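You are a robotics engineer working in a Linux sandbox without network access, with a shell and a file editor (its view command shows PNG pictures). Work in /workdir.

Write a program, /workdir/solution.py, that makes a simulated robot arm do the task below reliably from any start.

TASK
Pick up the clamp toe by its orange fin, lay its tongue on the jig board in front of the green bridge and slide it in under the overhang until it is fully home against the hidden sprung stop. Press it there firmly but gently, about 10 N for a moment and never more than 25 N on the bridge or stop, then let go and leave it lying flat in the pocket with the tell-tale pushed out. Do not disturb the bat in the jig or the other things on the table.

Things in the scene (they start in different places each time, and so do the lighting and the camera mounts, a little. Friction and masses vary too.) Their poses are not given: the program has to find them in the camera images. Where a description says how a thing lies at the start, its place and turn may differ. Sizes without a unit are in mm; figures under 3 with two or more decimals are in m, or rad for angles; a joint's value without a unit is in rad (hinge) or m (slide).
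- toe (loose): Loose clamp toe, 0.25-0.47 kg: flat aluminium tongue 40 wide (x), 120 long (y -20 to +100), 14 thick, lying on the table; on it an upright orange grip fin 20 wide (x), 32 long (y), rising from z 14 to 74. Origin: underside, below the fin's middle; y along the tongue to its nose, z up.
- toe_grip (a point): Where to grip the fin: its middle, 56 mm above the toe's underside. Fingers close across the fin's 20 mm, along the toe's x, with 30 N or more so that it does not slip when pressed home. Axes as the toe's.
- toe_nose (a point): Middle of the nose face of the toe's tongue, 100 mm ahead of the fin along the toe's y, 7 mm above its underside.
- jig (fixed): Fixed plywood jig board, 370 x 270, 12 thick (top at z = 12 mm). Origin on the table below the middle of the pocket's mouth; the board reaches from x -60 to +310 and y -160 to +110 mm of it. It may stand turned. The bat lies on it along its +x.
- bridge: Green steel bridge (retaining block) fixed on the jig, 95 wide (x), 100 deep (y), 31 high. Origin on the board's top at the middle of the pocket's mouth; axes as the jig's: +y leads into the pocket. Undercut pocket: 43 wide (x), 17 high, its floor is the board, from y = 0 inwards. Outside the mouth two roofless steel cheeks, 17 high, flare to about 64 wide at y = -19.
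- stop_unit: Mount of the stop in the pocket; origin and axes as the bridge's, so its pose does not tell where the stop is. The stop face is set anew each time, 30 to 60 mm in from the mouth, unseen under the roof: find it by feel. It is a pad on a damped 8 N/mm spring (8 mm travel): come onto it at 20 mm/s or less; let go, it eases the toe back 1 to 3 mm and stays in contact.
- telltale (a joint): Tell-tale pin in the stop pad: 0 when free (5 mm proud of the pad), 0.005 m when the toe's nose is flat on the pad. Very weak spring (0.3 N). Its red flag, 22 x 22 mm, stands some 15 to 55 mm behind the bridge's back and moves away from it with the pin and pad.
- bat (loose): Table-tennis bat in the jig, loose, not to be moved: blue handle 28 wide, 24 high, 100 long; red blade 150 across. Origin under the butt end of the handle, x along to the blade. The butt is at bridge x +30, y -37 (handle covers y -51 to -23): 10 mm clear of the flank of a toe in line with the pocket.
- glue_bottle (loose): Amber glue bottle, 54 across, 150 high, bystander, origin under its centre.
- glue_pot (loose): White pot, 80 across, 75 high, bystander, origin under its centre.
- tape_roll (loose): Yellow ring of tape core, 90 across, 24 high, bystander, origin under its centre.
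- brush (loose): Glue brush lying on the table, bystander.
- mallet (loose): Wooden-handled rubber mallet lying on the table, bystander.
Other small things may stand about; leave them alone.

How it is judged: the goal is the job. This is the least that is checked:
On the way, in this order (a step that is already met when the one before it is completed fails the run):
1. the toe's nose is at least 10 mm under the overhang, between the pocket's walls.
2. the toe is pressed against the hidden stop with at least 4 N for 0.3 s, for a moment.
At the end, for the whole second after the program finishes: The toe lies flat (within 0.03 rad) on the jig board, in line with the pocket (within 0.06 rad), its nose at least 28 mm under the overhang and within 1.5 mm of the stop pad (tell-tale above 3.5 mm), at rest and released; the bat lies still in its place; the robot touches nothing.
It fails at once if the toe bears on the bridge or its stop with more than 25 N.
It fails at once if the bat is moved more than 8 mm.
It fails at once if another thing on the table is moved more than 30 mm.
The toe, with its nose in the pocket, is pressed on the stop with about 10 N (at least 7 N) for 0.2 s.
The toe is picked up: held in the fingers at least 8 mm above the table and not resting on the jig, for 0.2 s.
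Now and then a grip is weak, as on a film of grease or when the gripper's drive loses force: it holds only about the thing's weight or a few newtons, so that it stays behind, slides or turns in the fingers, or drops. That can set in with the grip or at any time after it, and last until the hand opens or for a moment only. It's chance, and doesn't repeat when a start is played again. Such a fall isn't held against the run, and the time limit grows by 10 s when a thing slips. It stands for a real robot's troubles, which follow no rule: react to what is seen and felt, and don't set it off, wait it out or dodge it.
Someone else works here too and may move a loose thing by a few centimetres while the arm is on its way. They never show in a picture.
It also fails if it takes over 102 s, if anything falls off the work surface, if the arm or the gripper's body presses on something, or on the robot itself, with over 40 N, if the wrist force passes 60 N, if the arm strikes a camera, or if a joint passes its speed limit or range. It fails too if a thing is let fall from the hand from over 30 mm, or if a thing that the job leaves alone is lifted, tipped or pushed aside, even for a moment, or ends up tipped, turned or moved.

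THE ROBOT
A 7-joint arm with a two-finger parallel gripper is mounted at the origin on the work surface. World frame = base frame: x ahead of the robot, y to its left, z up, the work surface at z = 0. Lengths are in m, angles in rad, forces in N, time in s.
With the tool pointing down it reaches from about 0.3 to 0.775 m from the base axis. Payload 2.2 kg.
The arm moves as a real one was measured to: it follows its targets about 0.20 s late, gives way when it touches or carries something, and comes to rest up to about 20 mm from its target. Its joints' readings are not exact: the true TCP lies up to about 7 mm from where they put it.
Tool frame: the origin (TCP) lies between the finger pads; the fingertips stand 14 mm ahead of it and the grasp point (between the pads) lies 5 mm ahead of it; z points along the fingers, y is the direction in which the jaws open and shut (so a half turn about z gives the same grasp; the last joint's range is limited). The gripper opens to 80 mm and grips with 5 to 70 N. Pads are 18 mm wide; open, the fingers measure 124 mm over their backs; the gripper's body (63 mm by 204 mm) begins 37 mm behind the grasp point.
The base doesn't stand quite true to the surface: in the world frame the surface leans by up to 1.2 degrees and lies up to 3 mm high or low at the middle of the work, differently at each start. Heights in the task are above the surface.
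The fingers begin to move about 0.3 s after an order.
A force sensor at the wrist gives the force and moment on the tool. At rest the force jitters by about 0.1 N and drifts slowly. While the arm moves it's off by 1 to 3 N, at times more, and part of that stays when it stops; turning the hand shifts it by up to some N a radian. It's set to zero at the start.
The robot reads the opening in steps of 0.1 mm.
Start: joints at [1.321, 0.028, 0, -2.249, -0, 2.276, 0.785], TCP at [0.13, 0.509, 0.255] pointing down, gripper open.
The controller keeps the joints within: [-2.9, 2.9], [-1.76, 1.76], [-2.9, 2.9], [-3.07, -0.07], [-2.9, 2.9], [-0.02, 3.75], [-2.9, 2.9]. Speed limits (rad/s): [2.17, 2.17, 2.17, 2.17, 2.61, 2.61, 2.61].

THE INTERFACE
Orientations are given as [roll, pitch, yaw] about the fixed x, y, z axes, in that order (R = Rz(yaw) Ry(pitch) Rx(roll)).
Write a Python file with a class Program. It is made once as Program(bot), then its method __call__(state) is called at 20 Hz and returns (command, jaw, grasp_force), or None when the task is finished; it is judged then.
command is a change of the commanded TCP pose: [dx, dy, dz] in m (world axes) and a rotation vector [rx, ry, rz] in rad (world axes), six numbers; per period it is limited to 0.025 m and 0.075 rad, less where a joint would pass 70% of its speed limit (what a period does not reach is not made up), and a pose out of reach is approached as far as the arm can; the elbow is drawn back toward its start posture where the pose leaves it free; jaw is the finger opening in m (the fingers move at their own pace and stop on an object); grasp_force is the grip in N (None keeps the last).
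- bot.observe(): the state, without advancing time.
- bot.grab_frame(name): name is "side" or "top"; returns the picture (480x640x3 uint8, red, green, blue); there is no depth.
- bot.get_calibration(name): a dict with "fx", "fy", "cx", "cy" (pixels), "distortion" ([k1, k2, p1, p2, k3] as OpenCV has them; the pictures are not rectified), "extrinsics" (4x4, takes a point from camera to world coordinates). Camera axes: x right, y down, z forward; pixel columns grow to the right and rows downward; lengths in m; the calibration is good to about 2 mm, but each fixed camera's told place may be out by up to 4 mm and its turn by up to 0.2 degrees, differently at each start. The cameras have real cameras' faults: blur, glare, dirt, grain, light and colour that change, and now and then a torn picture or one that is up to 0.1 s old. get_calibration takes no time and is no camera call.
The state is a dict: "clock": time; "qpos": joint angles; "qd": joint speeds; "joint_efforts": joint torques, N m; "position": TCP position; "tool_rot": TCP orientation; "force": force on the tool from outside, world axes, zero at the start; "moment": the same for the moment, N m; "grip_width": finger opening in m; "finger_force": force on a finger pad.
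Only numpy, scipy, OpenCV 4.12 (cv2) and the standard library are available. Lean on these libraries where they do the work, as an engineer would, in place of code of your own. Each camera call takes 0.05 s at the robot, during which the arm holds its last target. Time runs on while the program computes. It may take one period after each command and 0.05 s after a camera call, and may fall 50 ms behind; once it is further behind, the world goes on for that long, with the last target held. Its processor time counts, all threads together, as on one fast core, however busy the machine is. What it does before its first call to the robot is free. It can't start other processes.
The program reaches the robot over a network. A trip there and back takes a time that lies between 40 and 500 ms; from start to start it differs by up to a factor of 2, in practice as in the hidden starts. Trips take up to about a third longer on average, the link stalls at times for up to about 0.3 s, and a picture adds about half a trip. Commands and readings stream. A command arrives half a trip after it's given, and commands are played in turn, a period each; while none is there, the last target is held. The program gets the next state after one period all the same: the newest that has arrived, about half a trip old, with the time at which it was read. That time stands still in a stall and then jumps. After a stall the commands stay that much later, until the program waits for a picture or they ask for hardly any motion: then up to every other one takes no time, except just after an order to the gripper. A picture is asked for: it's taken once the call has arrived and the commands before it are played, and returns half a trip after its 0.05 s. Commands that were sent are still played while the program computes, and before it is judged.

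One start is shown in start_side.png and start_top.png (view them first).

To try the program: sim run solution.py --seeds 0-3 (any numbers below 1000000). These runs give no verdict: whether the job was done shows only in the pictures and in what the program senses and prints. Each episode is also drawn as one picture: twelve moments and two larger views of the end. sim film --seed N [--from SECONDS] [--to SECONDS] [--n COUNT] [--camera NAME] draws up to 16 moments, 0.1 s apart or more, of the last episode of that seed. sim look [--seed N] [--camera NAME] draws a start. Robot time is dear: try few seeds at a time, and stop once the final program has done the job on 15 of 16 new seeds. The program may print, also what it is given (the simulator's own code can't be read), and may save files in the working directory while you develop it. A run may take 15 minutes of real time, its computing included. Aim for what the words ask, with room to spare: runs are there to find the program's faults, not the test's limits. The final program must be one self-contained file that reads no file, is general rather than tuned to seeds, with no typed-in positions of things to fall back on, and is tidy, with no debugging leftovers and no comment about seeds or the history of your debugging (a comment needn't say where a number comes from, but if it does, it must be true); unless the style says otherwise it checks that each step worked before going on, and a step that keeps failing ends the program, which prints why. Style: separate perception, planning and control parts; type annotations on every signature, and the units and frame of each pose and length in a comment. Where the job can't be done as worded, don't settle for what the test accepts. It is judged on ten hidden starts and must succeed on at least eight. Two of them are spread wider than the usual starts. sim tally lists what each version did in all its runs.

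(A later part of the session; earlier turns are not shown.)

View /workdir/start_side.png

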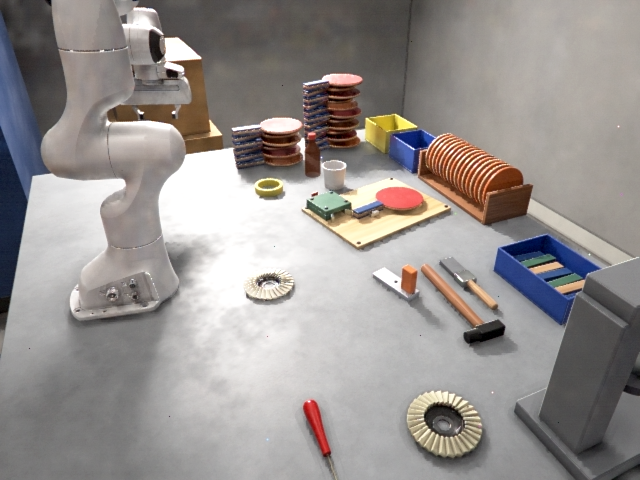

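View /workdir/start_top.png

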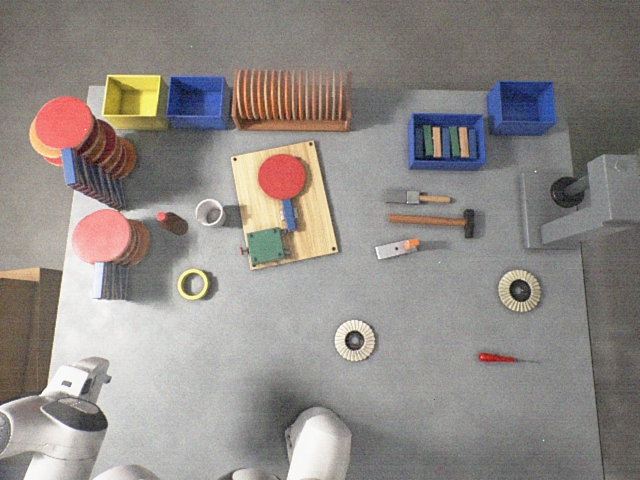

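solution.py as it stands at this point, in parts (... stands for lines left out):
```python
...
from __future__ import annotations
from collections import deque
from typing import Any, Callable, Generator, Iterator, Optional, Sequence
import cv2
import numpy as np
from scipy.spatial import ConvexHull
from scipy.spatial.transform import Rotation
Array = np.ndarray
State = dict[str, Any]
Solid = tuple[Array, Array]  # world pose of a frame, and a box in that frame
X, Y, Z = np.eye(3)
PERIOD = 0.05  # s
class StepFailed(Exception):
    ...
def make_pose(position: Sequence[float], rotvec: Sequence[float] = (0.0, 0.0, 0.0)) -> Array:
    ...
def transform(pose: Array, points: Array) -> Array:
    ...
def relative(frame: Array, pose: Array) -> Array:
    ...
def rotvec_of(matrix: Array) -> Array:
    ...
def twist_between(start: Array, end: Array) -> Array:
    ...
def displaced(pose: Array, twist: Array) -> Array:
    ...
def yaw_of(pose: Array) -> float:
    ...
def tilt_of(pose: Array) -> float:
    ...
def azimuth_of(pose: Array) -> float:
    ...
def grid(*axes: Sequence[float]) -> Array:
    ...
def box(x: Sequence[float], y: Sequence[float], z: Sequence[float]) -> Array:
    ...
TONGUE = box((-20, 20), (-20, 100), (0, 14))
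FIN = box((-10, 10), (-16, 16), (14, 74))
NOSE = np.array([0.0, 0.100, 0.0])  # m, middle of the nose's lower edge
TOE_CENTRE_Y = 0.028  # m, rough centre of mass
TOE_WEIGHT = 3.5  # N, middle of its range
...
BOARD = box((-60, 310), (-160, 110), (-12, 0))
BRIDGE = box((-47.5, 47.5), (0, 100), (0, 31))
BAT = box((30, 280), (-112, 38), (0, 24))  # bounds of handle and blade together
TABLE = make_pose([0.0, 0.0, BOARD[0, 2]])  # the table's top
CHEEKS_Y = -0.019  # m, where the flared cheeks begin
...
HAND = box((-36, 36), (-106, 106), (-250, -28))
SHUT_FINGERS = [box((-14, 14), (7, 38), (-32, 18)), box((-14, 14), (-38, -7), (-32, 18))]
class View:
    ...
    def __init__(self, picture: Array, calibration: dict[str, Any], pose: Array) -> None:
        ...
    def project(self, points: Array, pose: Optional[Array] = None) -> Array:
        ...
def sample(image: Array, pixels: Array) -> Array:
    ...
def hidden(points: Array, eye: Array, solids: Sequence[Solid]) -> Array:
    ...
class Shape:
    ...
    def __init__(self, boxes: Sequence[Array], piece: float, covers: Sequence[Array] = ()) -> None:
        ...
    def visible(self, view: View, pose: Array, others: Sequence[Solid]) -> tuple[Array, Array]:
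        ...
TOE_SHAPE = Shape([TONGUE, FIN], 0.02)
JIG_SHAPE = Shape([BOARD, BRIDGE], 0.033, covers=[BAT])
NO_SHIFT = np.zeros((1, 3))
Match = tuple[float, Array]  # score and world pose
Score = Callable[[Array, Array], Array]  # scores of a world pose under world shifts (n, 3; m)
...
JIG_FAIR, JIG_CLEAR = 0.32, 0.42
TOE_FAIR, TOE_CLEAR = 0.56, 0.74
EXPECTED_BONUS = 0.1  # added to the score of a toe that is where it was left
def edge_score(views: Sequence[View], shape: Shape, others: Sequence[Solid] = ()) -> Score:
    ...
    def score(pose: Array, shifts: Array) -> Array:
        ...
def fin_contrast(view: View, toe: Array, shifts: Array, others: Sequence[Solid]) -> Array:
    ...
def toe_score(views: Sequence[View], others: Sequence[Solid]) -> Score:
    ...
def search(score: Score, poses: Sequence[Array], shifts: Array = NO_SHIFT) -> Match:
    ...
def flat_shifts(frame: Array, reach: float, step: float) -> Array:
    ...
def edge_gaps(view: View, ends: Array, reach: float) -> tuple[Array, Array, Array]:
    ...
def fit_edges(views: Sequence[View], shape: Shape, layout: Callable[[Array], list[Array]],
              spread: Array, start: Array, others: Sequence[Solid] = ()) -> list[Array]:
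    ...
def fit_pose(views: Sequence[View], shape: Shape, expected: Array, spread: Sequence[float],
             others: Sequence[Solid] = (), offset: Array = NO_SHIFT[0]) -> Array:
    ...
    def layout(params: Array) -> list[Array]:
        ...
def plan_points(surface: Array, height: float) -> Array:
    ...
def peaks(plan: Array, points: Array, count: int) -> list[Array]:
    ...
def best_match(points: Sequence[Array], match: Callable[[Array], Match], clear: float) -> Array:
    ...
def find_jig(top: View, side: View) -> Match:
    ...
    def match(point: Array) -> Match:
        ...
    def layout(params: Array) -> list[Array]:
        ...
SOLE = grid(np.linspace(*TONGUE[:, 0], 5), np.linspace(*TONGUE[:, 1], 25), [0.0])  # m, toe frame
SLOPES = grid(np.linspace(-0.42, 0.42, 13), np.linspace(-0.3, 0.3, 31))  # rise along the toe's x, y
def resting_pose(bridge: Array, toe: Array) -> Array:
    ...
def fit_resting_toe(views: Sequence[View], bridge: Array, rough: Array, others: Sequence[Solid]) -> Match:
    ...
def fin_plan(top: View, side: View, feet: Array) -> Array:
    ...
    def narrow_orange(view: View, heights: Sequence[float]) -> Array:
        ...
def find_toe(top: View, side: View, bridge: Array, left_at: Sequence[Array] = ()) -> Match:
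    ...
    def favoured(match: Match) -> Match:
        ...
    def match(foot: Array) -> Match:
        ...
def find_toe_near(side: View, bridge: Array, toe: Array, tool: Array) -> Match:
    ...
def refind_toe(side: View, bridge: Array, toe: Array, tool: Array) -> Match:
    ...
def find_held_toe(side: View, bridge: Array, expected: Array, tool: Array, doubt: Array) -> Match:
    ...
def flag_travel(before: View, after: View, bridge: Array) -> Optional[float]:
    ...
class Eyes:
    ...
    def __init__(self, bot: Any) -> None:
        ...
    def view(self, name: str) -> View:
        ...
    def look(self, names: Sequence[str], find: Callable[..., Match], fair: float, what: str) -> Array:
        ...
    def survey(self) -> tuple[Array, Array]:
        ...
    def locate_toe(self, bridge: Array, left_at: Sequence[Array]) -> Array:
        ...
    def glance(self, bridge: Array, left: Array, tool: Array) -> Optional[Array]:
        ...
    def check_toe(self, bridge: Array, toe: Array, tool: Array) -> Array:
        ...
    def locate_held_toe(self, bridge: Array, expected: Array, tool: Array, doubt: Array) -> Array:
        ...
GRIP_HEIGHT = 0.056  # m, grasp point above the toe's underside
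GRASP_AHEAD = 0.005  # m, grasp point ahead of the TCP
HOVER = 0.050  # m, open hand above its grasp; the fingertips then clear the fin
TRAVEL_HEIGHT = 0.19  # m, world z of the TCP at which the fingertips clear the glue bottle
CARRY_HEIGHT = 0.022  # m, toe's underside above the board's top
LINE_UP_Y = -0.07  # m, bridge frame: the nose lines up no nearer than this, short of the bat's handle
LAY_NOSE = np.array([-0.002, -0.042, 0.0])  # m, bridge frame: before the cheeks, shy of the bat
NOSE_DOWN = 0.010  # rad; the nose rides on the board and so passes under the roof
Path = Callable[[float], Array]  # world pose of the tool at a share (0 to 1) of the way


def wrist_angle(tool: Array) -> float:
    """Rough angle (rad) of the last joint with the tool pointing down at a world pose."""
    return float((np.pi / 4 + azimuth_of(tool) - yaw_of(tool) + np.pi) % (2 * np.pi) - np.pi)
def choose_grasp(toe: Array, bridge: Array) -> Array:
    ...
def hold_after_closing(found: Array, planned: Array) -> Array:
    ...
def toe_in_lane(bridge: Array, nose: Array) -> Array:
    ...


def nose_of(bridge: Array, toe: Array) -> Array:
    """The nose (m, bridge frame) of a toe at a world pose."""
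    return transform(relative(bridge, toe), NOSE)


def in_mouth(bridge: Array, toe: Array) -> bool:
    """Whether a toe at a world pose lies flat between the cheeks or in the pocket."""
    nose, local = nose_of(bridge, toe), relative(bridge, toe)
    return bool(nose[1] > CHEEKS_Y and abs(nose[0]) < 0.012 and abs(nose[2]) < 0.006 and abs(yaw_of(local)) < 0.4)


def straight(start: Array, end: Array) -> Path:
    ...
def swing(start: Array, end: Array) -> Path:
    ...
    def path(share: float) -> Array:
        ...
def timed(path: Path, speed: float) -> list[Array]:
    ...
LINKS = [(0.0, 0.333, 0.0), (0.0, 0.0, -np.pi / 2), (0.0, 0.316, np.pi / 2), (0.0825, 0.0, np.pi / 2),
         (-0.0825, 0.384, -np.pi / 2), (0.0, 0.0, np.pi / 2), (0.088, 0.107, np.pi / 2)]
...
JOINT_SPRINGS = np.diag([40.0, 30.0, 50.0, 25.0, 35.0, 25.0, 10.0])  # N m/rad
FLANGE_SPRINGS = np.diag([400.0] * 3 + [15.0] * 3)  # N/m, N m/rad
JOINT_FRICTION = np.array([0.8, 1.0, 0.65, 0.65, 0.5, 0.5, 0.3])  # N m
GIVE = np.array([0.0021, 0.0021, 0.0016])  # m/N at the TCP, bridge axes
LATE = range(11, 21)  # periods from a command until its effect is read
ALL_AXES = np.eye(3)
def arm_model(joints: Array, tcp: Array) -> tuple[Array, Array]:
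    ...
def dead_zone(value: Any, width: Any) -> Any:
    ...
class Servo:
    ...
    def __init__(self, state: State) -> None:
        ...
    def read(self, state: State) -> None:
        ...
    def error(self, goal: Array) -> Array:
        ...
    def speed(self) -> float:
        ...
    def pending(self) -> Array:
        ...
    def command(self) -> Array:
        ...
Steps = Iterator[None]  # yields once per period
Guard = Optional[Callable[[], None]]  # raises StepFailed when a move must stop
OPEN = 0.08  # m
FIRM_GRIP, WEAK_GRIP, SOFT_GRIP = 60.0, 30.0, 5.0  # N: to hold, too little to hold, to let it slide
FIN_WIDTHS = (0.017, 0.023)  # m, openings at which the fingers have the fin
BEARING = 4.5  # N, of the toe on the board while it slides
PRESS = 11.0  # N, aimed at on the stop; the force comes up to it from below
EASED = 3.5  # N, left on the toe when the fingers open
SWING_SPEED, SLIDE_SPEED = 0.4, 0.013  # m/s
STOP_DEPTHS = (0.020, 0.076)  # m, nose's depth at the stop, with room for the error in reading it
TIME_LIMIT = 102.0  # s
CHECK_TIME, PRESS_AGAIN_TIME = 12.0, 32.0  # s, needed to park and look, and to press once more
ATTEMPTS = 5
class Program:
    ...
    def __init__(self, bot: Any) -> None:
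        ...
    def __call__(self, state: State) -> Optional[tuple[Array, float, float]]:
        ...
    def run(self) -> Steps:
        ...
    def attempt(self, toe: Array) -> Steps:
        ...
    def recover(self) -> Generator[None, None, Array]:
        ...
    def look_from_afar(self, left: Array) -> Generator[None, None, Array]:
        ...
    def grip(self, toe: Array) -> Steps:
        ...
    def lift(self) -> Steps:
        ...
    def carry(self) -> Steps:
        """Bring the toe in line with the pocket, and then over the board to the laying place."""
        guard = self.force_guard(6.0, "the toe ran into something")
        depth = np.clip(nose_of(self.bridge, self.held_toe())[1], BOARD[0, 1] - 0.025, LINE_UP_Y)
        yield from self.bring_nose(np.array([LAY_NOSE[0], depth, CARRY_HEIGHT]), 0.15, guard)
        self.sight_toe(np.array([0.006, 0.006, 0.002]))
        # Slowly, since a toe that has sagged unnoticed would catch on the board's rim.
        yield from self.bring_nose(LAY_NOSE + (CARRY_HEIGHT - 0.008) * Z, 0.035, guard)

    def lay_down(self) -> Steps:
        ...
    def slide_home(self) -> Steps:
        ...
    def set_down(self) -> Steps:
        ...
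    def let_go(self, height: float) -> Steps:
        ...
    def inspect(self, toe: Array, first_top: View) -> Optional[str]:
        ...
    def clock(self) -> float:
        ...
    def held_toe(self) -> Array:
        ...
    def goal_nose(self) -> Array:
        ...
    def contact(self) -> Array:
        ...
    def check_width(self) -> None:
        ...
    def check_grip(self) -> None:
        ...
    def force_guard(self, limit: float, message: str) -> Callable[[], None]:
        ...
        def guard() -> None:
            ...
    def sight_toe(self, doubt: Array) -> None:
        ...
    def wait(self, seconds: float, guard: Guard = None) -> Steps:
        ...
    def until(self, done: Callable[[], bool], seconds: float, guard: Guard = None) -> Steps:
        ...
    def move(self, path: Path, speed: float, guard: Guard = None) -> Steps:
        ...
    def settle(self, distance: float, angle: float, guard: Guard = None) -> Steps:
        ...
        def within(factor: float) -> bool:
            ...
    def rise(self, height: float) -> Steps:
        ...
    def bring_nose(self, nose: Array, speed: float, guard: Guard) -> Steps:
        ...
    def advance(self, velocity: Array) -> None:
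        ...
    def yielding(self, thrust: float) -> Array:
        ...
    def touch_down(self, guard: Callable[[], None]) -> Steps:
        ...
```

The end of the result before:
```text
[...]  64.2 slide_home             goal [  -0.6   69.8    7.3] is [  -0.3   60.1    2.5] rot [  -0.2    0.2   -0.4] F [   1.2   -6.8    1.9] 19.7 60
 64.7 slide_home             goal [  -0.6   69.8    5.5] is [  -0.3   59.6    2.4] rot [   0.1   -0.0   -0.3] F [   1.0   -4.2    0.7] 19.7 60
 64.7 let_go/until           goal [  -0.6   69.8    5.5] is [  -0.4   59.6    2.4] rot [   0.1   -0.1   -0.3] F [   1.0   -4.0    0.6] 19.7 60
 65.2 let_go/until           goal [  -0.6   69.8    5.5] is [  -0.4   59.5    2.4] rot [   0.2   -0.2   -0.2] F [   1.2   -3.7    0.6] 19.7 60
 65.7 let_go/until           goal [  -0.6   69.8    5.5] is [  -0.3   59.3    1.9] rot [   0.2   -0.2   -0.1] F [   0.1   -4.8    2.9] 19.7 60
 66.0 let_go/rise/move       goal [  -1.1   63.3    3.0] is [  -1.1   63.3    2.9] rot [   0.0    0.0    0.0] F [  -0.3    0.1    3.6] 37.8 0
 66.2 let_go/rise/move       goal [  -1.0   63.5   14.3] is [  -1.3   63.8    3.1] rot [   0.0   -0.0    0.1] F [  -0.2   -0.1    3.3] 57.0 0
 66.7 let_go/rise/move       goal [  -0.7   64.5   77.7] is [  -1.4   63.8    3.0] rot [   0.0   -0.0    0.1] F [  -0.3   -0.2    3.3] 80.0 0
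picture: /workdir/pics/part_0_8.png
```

```bash
cd /workdir; cat > t6.py <<'E'
import pickle,glob,sys
from solution import *
np.set_printoptions(precision=2,suppress=True,linewidth=220)
for f in sorted(glob.glob('data/r*.pkl'))[int(sys.argv[1]):]:
    d=pickle.load(open(f,'rb'));b=d['b'];R=b[:3,:3];L=d['log']
    if not any(l['tag']=='slide_home' for l in L): continue
    td=[i for i,l in enumerate(L) if l['tag']=='lay_down/touch_down'];j=td[-1]
    while j-1 in td:j-=1
    W=lambda i:np.mean([np.r_[l['st']['force']@R,l['st']['moment']@R] for l in L[i-3:i+3]],0)
    W0=W(j+3);S=[i for i,l in enumerate(L) if l['tag']=='slide_home']
    k=max(S,key=lambda i:-W(i)[1]);out=[]
    for i in (k-110,k):
        w=W(i)-W0;l=L[i];toe=l['tool']@np.linalg.inv(l['hold'])
        # Mx = y*Fz - z*Fy about the TCP
        res=w[3]-(.1*w[2]+.056*w[1]);out.append('F%s Mx-res %.2f Mz %.2f nose %s pitch %.1f'%(w[:3].round(1),res,w[5]+.1*w[0],(nose_of(b,toe)*1e3).round(1),np.degrees(rotvec_of(relative(b,toe))[0])))
    print(' | '.join(out))
E
python3 t6.py 0
```

View /workdir/pics/part_0_8.png

```text
F[ 0.4 -7.1  4.9] Mx-res -1.39 Mz 0.04 nose [ 2.2 48.9  1.1] pitch -0.8 | F[  1.1 -12.3   4.5] Mx-res -2.45 Mz 0.02 nose [ 2.  50.2  1.8] pitch -0.8
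F[ 0.2 -1.5  5.1] Mx-res -0.32 Mz 0.01 nose [-0.4  2.1 -0. ] pitch -0.4 | F[ -0.9 -11.2   6.9] Mx-res -2.15 Mz 0.07 nose [-0.1 40.2  0.8] pitch -1.3
F[-0.1 -1.4  4.9] Mx-res -0.29 Mz -0.02 nose [ 0.2 -0.4 -0. ] pitch -0.5 | F[ -1.8 -10.7   6. ] Mx-res -2.23 Mz 0.13 nose [-1.6 37.6  1.5] pitch -0.9
F[-1.  -1.6  5. ] Mx-res -0.35 Mz -0.03 nose [-0.9 45.6 -0.6] pitch -0.6 | F[ -1.3 -12.4   5.2] Mx-res -2.45 Mz 0.14 nose [-0.6 64.1  0.9] pitch -0.9
F[-0.1 -1.7  5.2] Mx-res -0.41 Mz -0.03 nose [ 0.9 -1.6 -0.1] pitch -0.5 | F[ -0.2 -11.7   6.3] Mx-res -2.32 Mz -0.01 nose [ 1.1 33.3  1.2] pitch -1.3
F[-0.  -1.1  5.1] Mx-res -0.34 Mz -0.02 nose [0.6 7.5 0.6] pitch -0.7 | F[ -0.5 -11.3   5.9] Mx-res -2.39 Mz -0.06 nose [ 0.8 36.3  1.8] pitch -1.3
F[ 0.  -0.2  3.8] Mx-res -0.34 Mz -0.00 nose [ 1.2 35.   1.8] pitch 0.2 | F[  0.4 -12.1   5.7] Mx-res -2.45 Mz 0.07 nose [ 4.1 38.4 -0.2] pitch -0.7
F[ 0.6 -1.6  5.9] Mx-res -0.28 Mz 0.03 nose [ 3.  22.   0.5] pitch -0.9 | F[ -0.5 -12.5   4.9] Mx-res -2.52 Mz 0.03 nose [ 3.3 47.8  2.5] pitch -1.0
F[ 0.2 -1.6  5.5] Mx-res -0.36 Mz 0.01 nose [-0.5 32.6  0.7] pitch -0.7 | F[ -0.2 -12.6   6.3] Mx-res -2.52 Mz 0.09 nose [-0.3 60.2  2.2] pitch -1.4
F[-0.  -1.7  5.5] Mx-res -0.32 Mz 0.01 nose [ 0.3 15.1 -0.1] pitch -0.5 | F[  0.1 -12.    5.5] Mx-res -2.36 Mz 0.20 nose [ 0.6 44.1  1.5] pitch -0.9
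```

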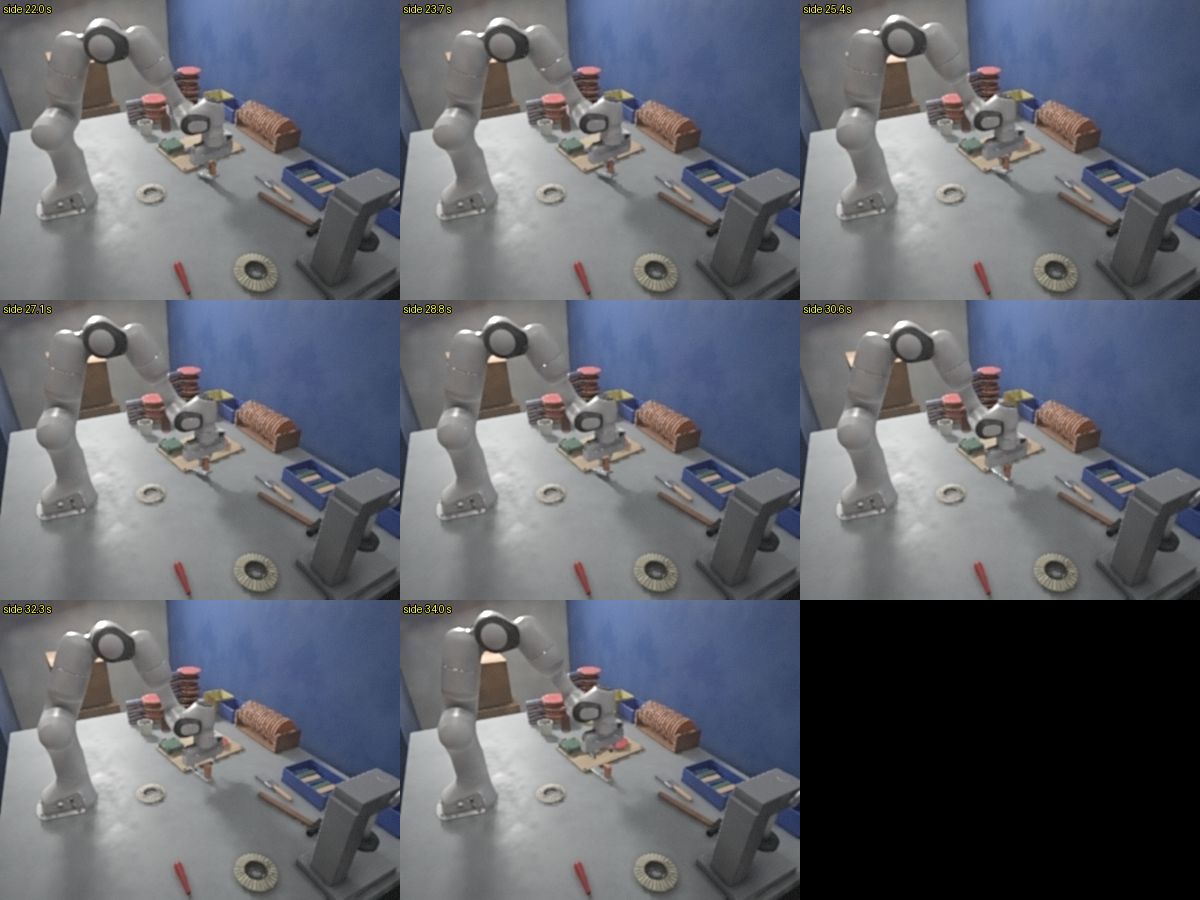

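```bash
cd /workdir; python3 - <<'E'
s=open('solution.py').read()
def rep(a,b,n=1):
    global s
    assert s.count(a)==n,(a,s.count(a)); s=s.replace(a,b)
rep('''        depth = np.clip(nose_of(self.bridge, self.held_toe())[1], BOARD[0, 1] - 0.025, LINE_UP_Y)
        yield from self.bring_nose(np.array([LAY_NOSE[0], depth, CARRY_HEIGHT]), 0.15, guard)
''','''        yield from self.bring_nose(line_up_nose(self.bridge, self.held_toe()), 0.15, guard)
''')
rep('''def in_mouth''','''def line_up_nose(bridge: Array, toe: Array) -> Array:
    """Where (m, bridge frame) the nose of a toe lifted at a world pose is first brought in line:
    short of the board's rim, unless it is past that already, and within the arm's reach."""
    depth = np.clip(nose_of(bridge, toe)[1], BOARD[0, 1] - 0.025, LINE_UP_Y)
    nose = np.array([LAY_NOSE[0], depth, CARRY_HEIGHT])
    lacking = INNER_REACH - np.linalg.norm(toe_in_lane(bridge, nose)[:2, 3])
    return nose + X * np.clip(lacking, 0.0, 0.25 * (LINE_UP_Y - depth))


def in_mouth''')
rep("NOSE_DOWN = 0.010","INNER_REACH = 0.31  # m from the base axis, with the tool pointing down\nNOSE_DOWN = 0.010")
open('solution.py','w').write(s)
E
sed -n '/^# Planning/,$p' solution.py; awk 'length>120' solution.py; python3 -m pyflakes solution.py 2>&1 | head; wc solution.py
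```

```bash
cd /workdir; sim run solution.py --seeds 100-103
```

```text
# Planning
# ======================================================================================

GRIP_HEIGHT = 0.056  # m, grasp point above the toe's underside
GRASP_AHEAD = 0.005  # m, grasp point ahead of the TCP
HOVER = 0.050  # m, open hand above its grasp; the fingertips then clear the fin
TRAVEL_HEIGHT = 0.19  # m, world z of the TCP at which the fingertips clear the glue bottle
CARRY_HEIGHT = 0.022  # m, toe's underside above the board's top
LINE_UP_Y = -0.07  # m, bridge frame: the nose lines up no nearer than this, short of the bat's handle
LAY_NOSE = np.array([-0.002, -0.042, 0.0])  # m, bridge frame: before the cheeks, shy of the bat
INNER_REACH = 0.31  # m from the base axis, with the tool pointing down
NOSE_DOWN = 0.010  # rad; the nose rides on the board and so passes under the roof
Path = Callable[[float], Array]  # world pose of the tool at a share (0 to 1) of the way


def wrist_angle(tool: Array) -> float:
    """Rough angle (rad) of the last joint with the tool pointing down at a world pose."""
    return float((np.pi / 4 + azimuth_of(tool) - yaw_of(tool) + np.pi) % (2 * np.pi) - np.pi)


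def choose_grasp(toe: Array, bridge: Array) -> Array:
    """Tool pose in the toe frame: of the two ways round, the one that best suits the last joint."""
    grasps = [make_pose((GRIP_HEIGHT + GRASP_AHEAD) * Z, np.pi * (X + sign * Y) / np.sqrt(2)) for sign in (1, -1)]
    return min(grasps, key=lambda grasp: abs(wrist_angle(toe @ grasp)) + abs(wrist_angle(bridge @ grasp)))


def hold_after_closing(found: Array, planned: Array) -> Array:
    """Tool pose in the toe frame once the fingers have closed, from the one `found` before and the
    `planned` one: they centre and square the fin, but height, place along it and pitch stay."""
    twist = twist_between(planned, found)
    return displaced(planned, twist * (0, 1, 1, 1, 0, 0))


def toe_in_lane(bridge: Array, nose: Array) -> Array:
    """World pose of a toe in line with the pocket, its nose at a point (m) in the bridge frame."""
    return bridge @ make_pose(nose, -NOSE_DOWN * X) @ make_pose(-NOSE)


def nose_of(bridge: Array, toe: Array) -> Array:
    """The nose (m, bridge frame) of a toe at a world pose."""
    return transform(relative(bridge, toe), NOSE)


def line_up_nose(bridge: Array, toe: Array) -> Array:
    """Where (m, bridge frame) the nose of a toe lifted at a world pose is first brought in line:
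    short of the board's rim, unless it is past that already, and within the arm's reach."""
    depth = np.clip(nose_of(bridge, toe)[1], BOARD[0, 1] - 0.025, LINE_UP_Y)
    nose = np.array([LAY_NOSE[0], depth, CARRY_HEIGHT])
    lacking = INNER_REACH - np.linalg.norm(toe_in_lane(bridge, nose)[:2, 3])
    return nose + X * np.clip(lacking, 0.0, 0.25 * (LINE_UP_Y - depth))


def in_mouth(bridge: Array, toe: Array) -> bool:
    """Whether a toe at a world pose lies flat between the cheeks or in the pocket."""
    nose, local = nose_of(bridge, toe), relative(bridge, toe)
    return bool(nose[1] > CHEEKS_Y and abs(nose[0]) < 0.012 and abs(nose[2]) < 0.006 and abs(yaw_of(local)) < 0.4)


def straight(start: Array, end: Array) -> Path:
    """Straight path between two world poses."""
    twist = twist_between(start, end)
    return lambda share: displaced(start, share * twist)


def swing(start: Array, end: Array) -> Path:
    """Arc about the base between two world poses, at the higher one's height for most of the way."""
    turn = azimuth_of(end) - azimuth_of(start)
    spin = wrist_angle(start) - wrist_angle(end)  # rad about z, on top of the base's turn
    rest = twist_between(displaced(make_pose([0, 0, 0], turn * Z) @ start, np.r_[0, 0, 0, spin * Z]), end)

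    def path(share: float) -> Array:
        pose = displaced(make_pose([0, 0, 0], share * turn * Z) @ start, np.r_[0, 0, 0, share * spin * Z])
        height = rest[2] * (share ** 4 if rest[2] < 0 else 1 - (1 - share) ** 4)
        outward = make_pose([0, 0, 0], (share - 1) * turn * Z)[:2, :2] @ rest[:2]
        return displaced(pose, np.r_[share * outward, height, share * rest[3:]])

    return path


def timed(path: Path, speed: float) -> list[Array]:
    """World poses, one per period, that follow a path at up to `speed` (m/s), easing in and out."""
    shares = np.linspace(0.0, 1.0, 21)
    poses, times = [path(share) for share in shares], [0.0]
    for before, after in zip(poses, poses[1:]):
        twist, turn = twist_between(before, after), azimuth_of(after) - azimuth_of(before)
        # The turns of the tool, the first joint and the last joint have limits (rad/s) of their own.
        times.append(times[-1] + max(np.linalg.norm(twist[:3]) / speed, np.linalg.norm(twist[3:]) / 0.6,
                                     abs(turn) / 0.95, abs(turn - twist[5]) / 1.35, 1e-4))
    steps = np.diff(np.interp(np.arange(0.0, times[-1] + PERIOD, PERIOD), times, shares))
    ramp = np.hanning(8 + round(30 * speed))[1:-1]
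    return [path(share) for share in np.cumsum(np.convolve(steps, ramp / ramp.sum()))]


# ======================================================================================
# Control
# ======================================================================================

# Modified Denavit-Hartenberg rows: a (m), d (m), alpha (rad).
LINKS = [(0.0, 0.333, 0.0), (0.0, 0.0, -np.pi / 2), (0.0, 0.316, np.pi / 2), (0.0825, 0.0, np.pi / 2),
         (-0.0825, 0.384, -np.pi / 2), (0.0, 0.0, np.pi / 2), (0.088, 0.107, np.pi / 2)]
# The arm acts as springs at the joints and at the flange, with dry friction in the joints.
JOINT_SPRINGS = np.diag([40.0, 30.0, 50.0, 25.0, 35.0, 25.0, 10.0])  # N m/rad
FLANGE_SPRINGS = np.diag([400.0] * 3 + [15.0] * 3)  # N/m, N m/rad
JOINT_FRICTION = np.array([0.8, 1.0, 0.65, 0.65, 0.5, 0.5, 0.3])  # N m
GIVE = np.array([0.0021, 0.0021, 0.0016])  # m/N at the TCP, bridge axes
LATE = range(11, 21)  # periods from a command until its effect is read
ALL_AXES = np.eye(3)


def arm_model(joints: Array, tcp: Array) -> tuple[Array, Array]:
    """The TCP's Jacobian (6x7, world axes) and the joints' stiffness (7x7, N m/rad)."""
    frame, axes, origins = np.eye(4), [], []
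    for (a, d, alpha), angle in zip(LINKS, joints):
        frame = frame @ make_pose(a * X, alpha * X) @ make_pose(d * Z, angle * Z)
        axes.append(frame[:3, 2])
        origins.append(frame[:3, 3])
    at_tcp, at_flange = (np.hstack([np.cross(axes, point - np.array(origins)), axes]).T
                         for point in (tcp, origins[-1]))
    return at_tcp, JOINT_SPRINGS + at_flange.T @ FLANGE_SPRINGS @ at_flange


def dead_zone(value: Any, width: Any) -> Any:
    """What is left of a value, or of each in an array, beyond plus or minus `width`."""
    return value - np.clip(value, -width, width)


class Servo:
    """Leads the arm's target so that the tool itself, not its target, follows `goal`."""

    def __init__(self, state: State) -> None:
        self.forces: deque[Array] = deque(maxlen=5)
        self.tools: deque[Array] = deque(maxlen=7)
        self.read(state)
        self.goal = self.tool.copy()  # world pose wanted of the tool
        self.target = self.tool.copy()  # world pose commanded so far
        self.push = np.zeros(3)  # N, world axes: force wanted of the tool on what it holds or touches
        self.steered = ALL_AXES  # projector, world axes, onto the directions held in position
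        self.trim = np.zeros(6)  # m and rad, world axes: integrated error
        self.sense = np.zeros(7)  # -1 to 1: the way in which each joint's friction is taken up
        self.goals = deque([self.goal] * LATE.stop, maxlen=LATE.stop)  # newest first

    def read(self, state: State) -> None:
        """Take in the newest state."""
        self.state = state
        self.tool = make_pose(state["position"], Rotation.from_euler("xyz", state["tool_rot"]).as_rotvec())
        self.tools.append(self.tool)
        self.forces.append(np.asarray(state["force"]))
        self.force = np.mean(self.forces, axis=0)  # N, world axes, smoothed

    def error(self, goal: Array) -> Array:
        """Twist (m, rad; world axes) from the tool to a world pose, in the steered directions."""
        twist = twist_between(self.tool, goal)
        return np.r_[self.steered @ twist[:3], twist[3:]]

    def speed(self) -> float:
        """The tool's recent speed (m/s)."""
        way = np.linalg.norm(self.tools[-1][:3, 3] - self.tools[0][:3, 3])
        return float(way) / (PERIOD * (self.tools.maxlen - 1))

    def pending(self) -> Array:
        """Motion of the goal (m, world axes) whose effect has not been read yet."""
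        return self.goal[:3, 3] - self.goals[LATE.stop - 2][:3, 3]

    def command(self) -> Array:
        """This period's change of the commanded pose (m, rad; world axes)."""
        jacobian, stiffness = arm_model(self.state["qpos"], self.tool[:3, 3])
        motion = twist_between(self.goals[0], self.goal)
        self.goals.appendleft(self.goal)
        due = min((self.goals[age] for age in LATE),
                  key=lambda goal: np.linalg.norm(goal[:3, 3] - self.tool[:3, 3]))
        rush = np.linalg.norm(twist_between(self.goals[LATE[-1]], self.goals[LATE[0]]) * (1, 1, 1, 0.3, 0.3, 0.3))
        correction = 0.55 * PERIOD * dead_zone(self.error(due), np.array([0.0007] * 3 + [0.003] * 3))
        correction /= 1 + (rush / 0.02) ** 2  # on a fast move the error is mostly lateness
        limit = np.array([0.025] * 3 + [0.07] * 3)
        self.trim = np.clip(self.trim + correction, -limit, limit)
        self.sense = np.clip(self.sense + np.linalg.pinv(jacobian) @ (motion + correction) / 0.002, -1, 1)
        torque = JOINT_FRICTION * self.sense + jacobian[:3].T @ self.push
        lead = jacobian @ np.linalg.solve(stiffness, torque) + self.trim
        step = twist_between(self.target, displaced(self.goal, lead))
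        step /= max(1.0, np.linalg.norm(step[:3]) / 0.024, np.linalg.norm(step[3:]) / 0.06)
        self.target = displaced(self.target, step)
        return step


# ======================================================================================
# The task
# ======================================================================================

Steps = Iterator[None]  # yields once per period
Guard = Optional[Callable[[], None]]  # raises StepFailed when a move must stop
OPEN = 0.08  # m
FIRM_GRIP, WEAK_GRIP, SOFT_GRIP = 60.0, 30.0, 5.0  # N: to hold, too little to hold, to let it slide
FIN_WIDTHS = (0.017, 0.023)  # m, openings at which the fingers have the fin
BEARING = 4.5  # N, of the toe on the board while it slides
PRESS = 11.0  # N, aimed at on the stop; the force comes up to it from below
EASED = 3.5  # N, left on the toe when the fingers open
SWING_SPEED, SLIDE_SPEED = 0.4, 0.013  # m/s
STOP_DEPTHS = (0.020, 0.076)  # m, nose's depth at the stop, with room for the error in reading it
TIME_LIMIT = 102.0  # s
CHECK_TIME, PRESS_AGAIN_TIME = 12.0, 32.0  # s, needed to park and look, and to press once more
ATTEMPTS = 5


class Program:
    """Runs the task as a generator that is resumed once per period."""

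    def __init__(self, bot: Any) -> None:
        self.eyes = Eyes(bot)
        self.servo: Servo
        self.steps: Optional[Steps] = None
        self.jaw, self.grip_force = OPEN, FIRM_GRIP  # m, N
        self.bridge = np.eye(4)  # world pose
        self.park = np.eye(4)  # world pose of the tool that leaves both cameras a free view
        self.grasp = np.eye(4)  # tool in the toe frame, as planned
        self.hold = np.eye(4)  # tool, as the joints report it, in the frame of the toe as seen
        self.hanging = np.zeros(3)  # N, world axes: the sensor's reading with the toe held clear
        self.weak_time = 0.0  # s, for which the grip has been weak
        self.aloft = False  # whether the toe may be hanging in the fingers

    def __call__(self, state: State) -> Optional[tuple[Array, float, float]]:
        if self.steps is None:
            self.servo, self.steps = Servo(state), self.run()
        self.servo.read(state)
        try:
            next(self.steps)
        except StopIteration:
            return None
        except StepFailed as failure:
            print(f"giving up at {self.clock():.1f} s: {failure}")
            return None
        return self.servo.command(), self.jaw, self.grip_force

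    def run(self) -> Steps:
        """The whole job: after any failed step, put the toe down, look again and go on from there."""
        self.park = self.servo.tool
        self.bridge, toe = self.eyes.survey()
        first_top = self.eyes.latest["top"]
        for attempt in range(1, ATTEMPTS + 1):
            try:
                yield from self.attempt(toe)
            except StepFailed as failure:
                print(f"attempt {attempt} failed at {self.clock():.1f} s: {failure}")
                toe = yield from self.recover()
                continue
            left = self.held_toe()
            yield from self.let_go(TRAVEL_HEIGHT)
            if self.clock() > TIME_LIMIT - CHECK_TIME:
                print("pressed home; no time is left to check it by camera")
                return
            toe = yield from self.look_from_afar(left)
            fault = self.inspect(toe, first_top)
            if fault is None:
                return
            print(f"attempt {attempt} failed at {self.clock():.1f} s: {fault}")
            if self.clock() > TIME_LIMIT - PRESS_AGAIN_TIME:
                raise StepFailed("no time is left to press again")
        raise StepFailed(f"{ATTEMPTS} attempts failed")

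    def attempt(self, toe: Array) -> Steps:
        """From the open hand and the toe at a world pose to the toe pressed home."""
        yield from self.grip(toe)
        if not in_mouth(self.bridge, self.held_toe()):
            yield from self.lift()
            yield from self.carry()
            yield from self.lay_down()
        yield from self.slide_home()

    def recover(self) -> Generator[None, None, Array]:
        """Put the toe down and let go of it; returns its world pose, found anew."""
        if self.aloft:
            yield from self.set_down()
        left = resting_pose(self.bridge, self.held_toe())
        yield from self.let_go(self.bridge[2, 3] + GRIP_HEIGHT + GRASP_AHEAD + HOVER)
        toe = None if in_mouth(self.bridge, left) else self.eyes.glance(self.bridge, left, self.servo.goal)
        if toe is None:
            yield from self.rise(TRAVEL_HEIGHT)
            toe = yield from self.look_from_afar(left)
        return toe

    def look_from_afar(self, left: Array) -> Generator[None, None, Array]:
        """Park the arm; returns the world pose of the toe, which was left near the world pose `left`."""
        yield from self.move(swing(self.servo.goal, self.park), SWING_SPEED)
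        return self.eyes.locate_toe(self.bridge, [left[:3, 3]])

    # ---- steps

    def grip(self, toe: Array) -> Steps:
        """Close the fingers on the fin of the toe, last seen at a world pose."""
        servo, above = self.servo, make_pose(HOVER * Z)
        self.grasp = choose_grasp(toe, self.bridge)
        # What an earlier grip showed of the arm's sideways error centres the fingers on the fin.
        self.hold = make_pose(np.clip(self.hold[0, 3], -0.01, 0.01) * X) @ self.grasp
        yield from self.move(swing(servo.goal, above @ toe @ self.hold), SWING_SPEED)
        for _ in range(3):  # someone may have moved it meanwhile
            yield from self.settle(0.006, 0.03)
            known, toe = toe, self.eyes.check_toe(self.bridge, toe, servo.tool)
            if np.linalg.norm(toe[:3, 3] - known[:3, 3]) < 0.006:
                break
            yield from self.move(straight(servo.goal, above @ toe @ self.hold), 0.08)
        guard = self.force_guard(8.0, "the fingers ran into something")
        yield from self.move(straight(servo.goal, toe @ self.hold), 0.045, guard)
        yield from self.settle(0.0025, 0.015, guard)
        self.hanging = servo.force - TOE_WEIGHT * Z
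        self.jaw = 0.0
        yield from self.until(lambda: servo.state["grip_width"] < FIN_WIDTHS[1], 3.0)
        yield from self.wait(0.5)
        self.check_width()
        self.hold = hold_after_closing(relative(toe, servo.tool), self.hold)
        self.weak_time = 0.0

    def lift(self) -> Steps:
        """Raise the toe, level, to the carrying height, and see that it came along."""
        local = relative(self.bridge, self.held_toe())
        raised = self.bridge @ make_pose([*local[:2, 3], CARRY_HEIGHT], yaw_of(local) * Z)
        self.aloft = True
        self.servo.push = TOE_WEIGHT * Z
        yield from self.move(straight(self.servo.goal, raised @ self.hold), 0.05, self.check_grip)
        yield from self.settle(0.005, 0.03, self.check_grip)
        self.sight_toe(np.array([0.012, 0.004, 0.002]))

    def carry(self) -> Steps:
        """Bring the toe in line with the pocket, and then over the board to the laying place."""
        guard = self.force_guard(6.0, "the toe ran into something")
        yield from self.bring_nose(line_up_nose(self.bridge, self.held_toe()), 0.15, guard)
        self.sight_toe(np.array([0.006, 0.006, 0.002]))
        # Slowly, since a toe that has sagged unnoticed would catch on the board's rim.
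        yield from self.bring_nose(LAY_NOSE + (CARRY_HEIGHT - 0.008) * Z, 0.035, guard)

    def lay_down(self) -> Steps:
        """Lower the toe on to the board, and see where exactly it lies."""
        yield from self.settle(0.0025, 0.012, self.check_grip)
        self.hanging = self.servo.force
        yield from self.touch_down(self.check_grip)
        height = nose_of(self.bridge, self.held_toe())[2]
        if abs(height) > 0.005:
            raise StepFailed(f"the toe touched {1000 * height:.0f} mm off the board's height: it has slipped")
        self.aloft = False
        self.hold = make_pose(height * Z) @ self.hold
        self.sight_toe(np.array([0.006, 0.008, 0.001]))

    def slide_home(self) -> Steps:
        """Slide the toe in along the board, giving way to the walls, and press it on the stop."""
        servo, across = self.servo, self.bridge[:3, 0]
        servo.push = (TOE_WEIGHT - BEARING) * Z
        yield from self.move(straight(servo.goal, toe_in_lane(self.bridge, self.goal_nose()) @ self.hold), 0.03)
        drags, steady = [], 0.0
        for _ in range(round(22.0 / PERIOD)):
            depth, resistance = nose_of(self.bridge, self.held_toe())[1], -self.contact()[1]
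            # Friction and the sensor's offset are read inside the pocket, short of any stop.
            if 0.002 < depth < STOP_DEPTHS[0] and servo.speed() > SLIDE_SPEED / 2:
                drags.append(resistance)
            drag = float(np.clip(np.median(drags), 0.0, 5.0)) if len(drags) > 8 else 1.5
            velocity = self.yielding(PRESS + drag)
            if depth < CHEEKS_Y / 2:  # the cheeks do not guide it yet: steer for the middle
                servo.steered = np.outer(across, across)
                velocity[0] = np.clip(-3.0 * self.goal_nose()[0], -0.006, 0.006)
            else:
                servo.steered = np.zeros((3, 3))
            self.advance(velocity)
            yield
            self.check_grip()
            if depth > STOP_DEPTHS[1]:
                raise StepFailed("the hand went past the deepest stop: the toe has slipped")
            steady = steady + PERIOD if resistance > PRESS + drag - 1.6 and servo.speed() < 0.001 else 0.0
            if steady > (0.7 if depth > STOP_DEPTHS[0] else 2.5):
                break
        else:
            raise StepFailed("the stop was not reached")
        if depth < STOP_DEPTHS[0]:
            back = make_pose((LAY_NOSE[1] - self.goal_nose()[1]) * self.bridge[:3, 1])
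            yield from self.move(straight(servo.goal, back @ servo.goal), 0.04)
            yield from self.wait(1.0)
            raise StepFailed(f"the toe jammed {1000 * depth:.0f} mm in and was drawn back")
        print(f"pressed on the stop {1000 * depth:.0f} mm in with {resistance - drag:.1f} N")
        for _ in range(round(2.0 / PERIOD)):  # ease off, so that the arm does not spring when it lets go
            self.advance(self.yielding(EASED))
            yield

    def set_down(self) -> Steps:
        """Come to rest and put the toe down where it is, however it now hangs in the fingers."""
        servo = self.servo
        self.aloft = False
        try:
            yield from self.wait(1.1, self.check_width)
            yield from self.touch_down(self.check_width)
            gap = (self.held_toe() - resting_pose(self.bridge, self.held_toe()))[2, 3]
            if gap > 0.005:  # it touches early: let it turn or slide back in a soft grip
                self.grip_force = SOFT_GRIP
                yield from self.wait(0.4)
                guard = self.force_guard(12.0, "it does not lie down")
                yield from self.move(straight(servo.goal, make_pose(-gap * Z) @ servo.goal), 0.025, guard)
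                yield from self.wait(0.8, guard)
        except StepFailed as failure:
            print(f"while setting the toe down: {failure}")

    def let_go(self, height: float) -> Steps:
        """Open the fingers and rise to a height (m, world z of the TCP)."""
        servo = self.servo
        self.jaw, self.grip_force = OPEN, FIRM_GRIP
        yield from self.until(lambda: servo.state["grip_width"] > 0.035, 3.0)
        if servo.state["grip_width"] < 0.035:
            raise StepFailed("the fingers do not open")
        servo.push, servo.steered, servo.goal = np.zeros(3), ALL_AXES, servo.tool
        yield from self.rise(height)

    def inspect(self, toe: Array, first_top: View) -> Optional[str]:
        """What is wrong with the released toe at a world pose, or None if the job is done."""
        if not in_mouth(self.bridge, toe) or nose_of(self.bridge, toe)[1] < STOP_DEPTHS[0]:
            return "the toe is not in the pocket"
        skew = yaw_of(relative(self.bridge, toe))
        if abs(skew) > 0.055:
            return f"the toe lies {skew:.2f} rad askew"
        travel = flag_travel(first_top, self.eyes.latest["top"], self.bridge)
        if travel is None:
            print("done: the toe lies in the pocket, but the tell-tale's flag cannot be made out")
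        elif travel < 0.003:
            return f"the tell-tale is only {1000 * travel:.1f} mm out"
        else:
            print(f"done: the toe lies in the pocket, {skew:.3f} rad askew, tell-tale {1000 * travel:.1f} mm out")
        return None

    # ---- sensing

    def clock(self) -> float:
        """Time (s) of the newest state."""
        return float(self.servo.state["clock"])

    def held_toe(self) -> Array:
        """World pose of the toe, if it has not slipped."""
        return self.servo.tool @ np.linalg.inv(self.hold)

    def goal_nose(self) -> Array:
        """Where (m, bridge frame) the servo's goal would put the toe's nose."""
        return nose_of(self.bridge, self.servo.goal @ np.linalg.inv(self.hold))

    def contact(self) -> Array:
        """Force (N, bridge axes) of the surroundings on the held toe."""
        return (self.servo.force - self.hanging) @ self.bridge[:3, :3]

    def check_width(self) -> None:
        """Fail unless the fingers stand on the fin."""
        if not FIN_WIDTHS[0] < self.servo.state["grip_width"] < FIN_WIDTHS[1]:
            raise StepFailed("the fin is not between the fingers")

    def check_grip(self) -> None:
        """Once per period: fail if the fin is lost, or the grip has been weak for long enough to let it
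        slip. That takes longer once the board carries the toe."""
        self.check_width()
        self.weak_time = self.weak_time + PERIOD if self.servo.state["finger_force"] < WEAK_GRIP else 0.0
        if self.weak_time > (0.12 if self.aloft else 0.7):
            raise StepFailed("the grip has lost its force")

    def force_guard(self, limit: float, message: str) -> Callable[[], None]:
        """A guard against a change of force above `limit` (N), and against losing a held toe."""
        start = self.servo.force

        def guard() -> None:
            if np.linalg.norm(self.servo.force - start) > limit:
                self.servo.goal = self.servo.tool  # takes back the motion that is still on its way
                raise StepFailed(message)
            if self.aloft:
                self.check_grip()

        return guard

    def sight_toe(self, doubt: Array) -> None:
        """Find the toe in the hand, within `doubt` (m, toe axes) of where it should be."""
        expected = self.held_toe()
        toe = self.eyes.locate_held_toe(self.bridge, expected, expected @ self.grasp, doubt)
        self.hold = relative(make_pose(toe[:3, 3] - expected[:3, 3]) @ expected, self.servo.tool)

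    # ---- motion

    def wait(self, seconds: float, guard: Guard = None) -> Steps:
        """Keep the goal for a time (s)."""
        yield from self.until(lambda: False, seconds, guard)

    def until(self, done: Callable[[], bool], seconds: float, guard: Guard = None) -> Steps:
        """Keep the goal until `done`, but for no longer than `seconds`."""
        for _ in range(round(seconds / PERIOD)):
            if guard is not None:
                guard()
            if done():
                return
            yield

    def move(self, path: Path, speed: float, guard: Guard = None) -> Steps:
        """Take the goal along a path at up to `speed` (m/s)."""
        for pose in timed(path, speed):
            if guard is not None:
                guard()
            self.servo.goal = pose
            yield

    def settle(self, distance: float, angle: float, guard: Guard = None) -> Steps:
        """Wait until the tool rests within a distance (m) and an angle (rad) of the goal."""
        def within(factor: float) -> bool:
            error = self.servo.error(self.servo.goal)
            return bool(np.linalg.norm(error[:3]) < factor * distance and np.linalg.norm(error[3:]) < factor * angle)

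        yield from self.until(lambda: within(1.0) and self.servo.speed() < 0.004, 4.0, guard)
        if not within(4.0):
            raise StepFailed("the arm does not reach its goal")

    def rise(self, height: float) -> Steps:
        """Go straight up to a height (m, world z of the TCP), unless already there."""
        goal = self.servo.goal
        yield from self.move(straight(goal, make_pose(max(height - goal[2, 3], 0.0) * Z) @ goal), 0.13)

    def bring_nose(self, nose: Array, speed: float, guard: Guard) -> Steps:
        """Carry the toe, at up to `speed` (m/s), until it is in line with its nose at a point
        (m, bridge frame)."""
        yield from self.move(straight(self.servo.goal, toe_in_lane(self.bridge, nose) @ self.hold), speed, guard)
        yield from self.settle(0.004, 0.025, guard)

    def advance(self, velocity: Array) -> None:
        """Move the goal for one period at a velocity (m/s, bridge axes)."""
        self.servo.goal = make_pose(self.bridge[:3, :3] @ velocity * PERIOD) @ self.servo.goal

    def yielding(self, thrust: float) -> Array:
        """Goal velocity (m/s, bridge axes) that brings the toe to bear on the board, to clear the
        walls and to push ahead with `thrust` (N). Motion still on its way counts as force."""
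        coming = self.contact() - (self.servo.pending() @ self.bridge[:3, :3]) / GIVE
        excess = dead_zone(coming - (0.0, -thrust, BEARING), np.array([1.2, 0.0, 0.8]))
        limit = np.array([0.006, SLIDE_SPEED, 0.015])
        return np.clip(np.array([1.0, 3.0, 1.5]) * GIVE * excess, -limit, limit)

    def touch_down(self, guard: Callable[[], None]) -> Steps:
        """Lower the held toe until it bears on what is below."""
        servo, up = self.servo, self.bridge[:3, 2]
        servo.steered = ALL_AXES - np.outer(up, up)
        steady = 0.0
        for _ in range(round(7.0 / PERIOD)):
            guard()
            bearing = self.contact()[2]
            steady = steady + PERIOD if bearing > BEARING / 2 and servo.speed() < 0.003 else 0.0
            if steady > 0.3:
                break
            self.advance(Z * (-0.012 if bearing < 1.5 else self.yielding(0.0)[2]))
            yield
        else:
            raise StepFailed("nothing was felt under the toe")
        # From here on the push, not a goal below the surface, makes the toe bear.
        servo.goal = make_pose(up * (up @ (servo.tool - servo.goal)[:3, 3])) @ servo.goal
        servo.push = (TOE_WEIGHT - BEARING) * Z
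        yield from self.wait(0.3)
 1083  7351 57326 solution.py
```

```text
seed 100: ran (52.63 s, 0.43 s of it while the program computed)
  peaks (forces smoothed over 0.04 s; joint_speed as a share of its limit): {'wrist_N': 12.35, 'joint_speed': 0.3}
  printed:
    pressed on the stop 62 mm in with 9.8 N
    done: the toe lies in the pocket, 0.010 rad askew, tell-tale 5.0 mm out
seed 101: ran (50.21 s, 0.41 s of it while the program computed)
  peaks (forces smoothed over 0.04 s; joint_speed as a share of its limit): {'wrist_N': 11.56, 'joint_speed': 0.42}
  printed:
    pressed on the stop 45 mm in with 10.3 N
    done: the toe lies in the pocket, 0.026 rad askew, tell-tale 4.5 mm out
seed 102: ran (51.85 s, 0.4 s of it while the program computed)
  peaks (forces smoothed over 0.04 s; joint_speed as a share of its limit): {'wrist_N': 11.45, 'joint_speed': 0.4}; upsets: ['toe was moved 26 mm at 4.4 s']
  printed:
    pressed on the stop 53 mm in with 10.1 N
    done: the toe lies in the pocket, 0.032 rad askew, tell-tale 5.0 mm out
seed 103: ran (54.21 s, 0.55 s of it while the program computed)
  peaks (forces smoothed over 0.04 s; joint_speed as a share of its limit): {'wrist_N': 10.89, 'joint_speed': 0.41}; upsets: ['toe was moved 18 mm at 5.0 s']
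  printed:
    pressed on the stop 52 mm in with 9.6 N
    done: the toe lies in the pocket, -0.001 rad askew, tell-tale 4.5 mm out
seed 100 drawn, picture: /workdir/pics/film_27_100.png
seed 101 drawn, picture: /workdir/pics/film_27_101.png
seed 102 drawn, picture: /workdir/pics/film_27_102.png
seed 103 drawn, picture: /workdir/pics/film_27_103.png
4 run
```

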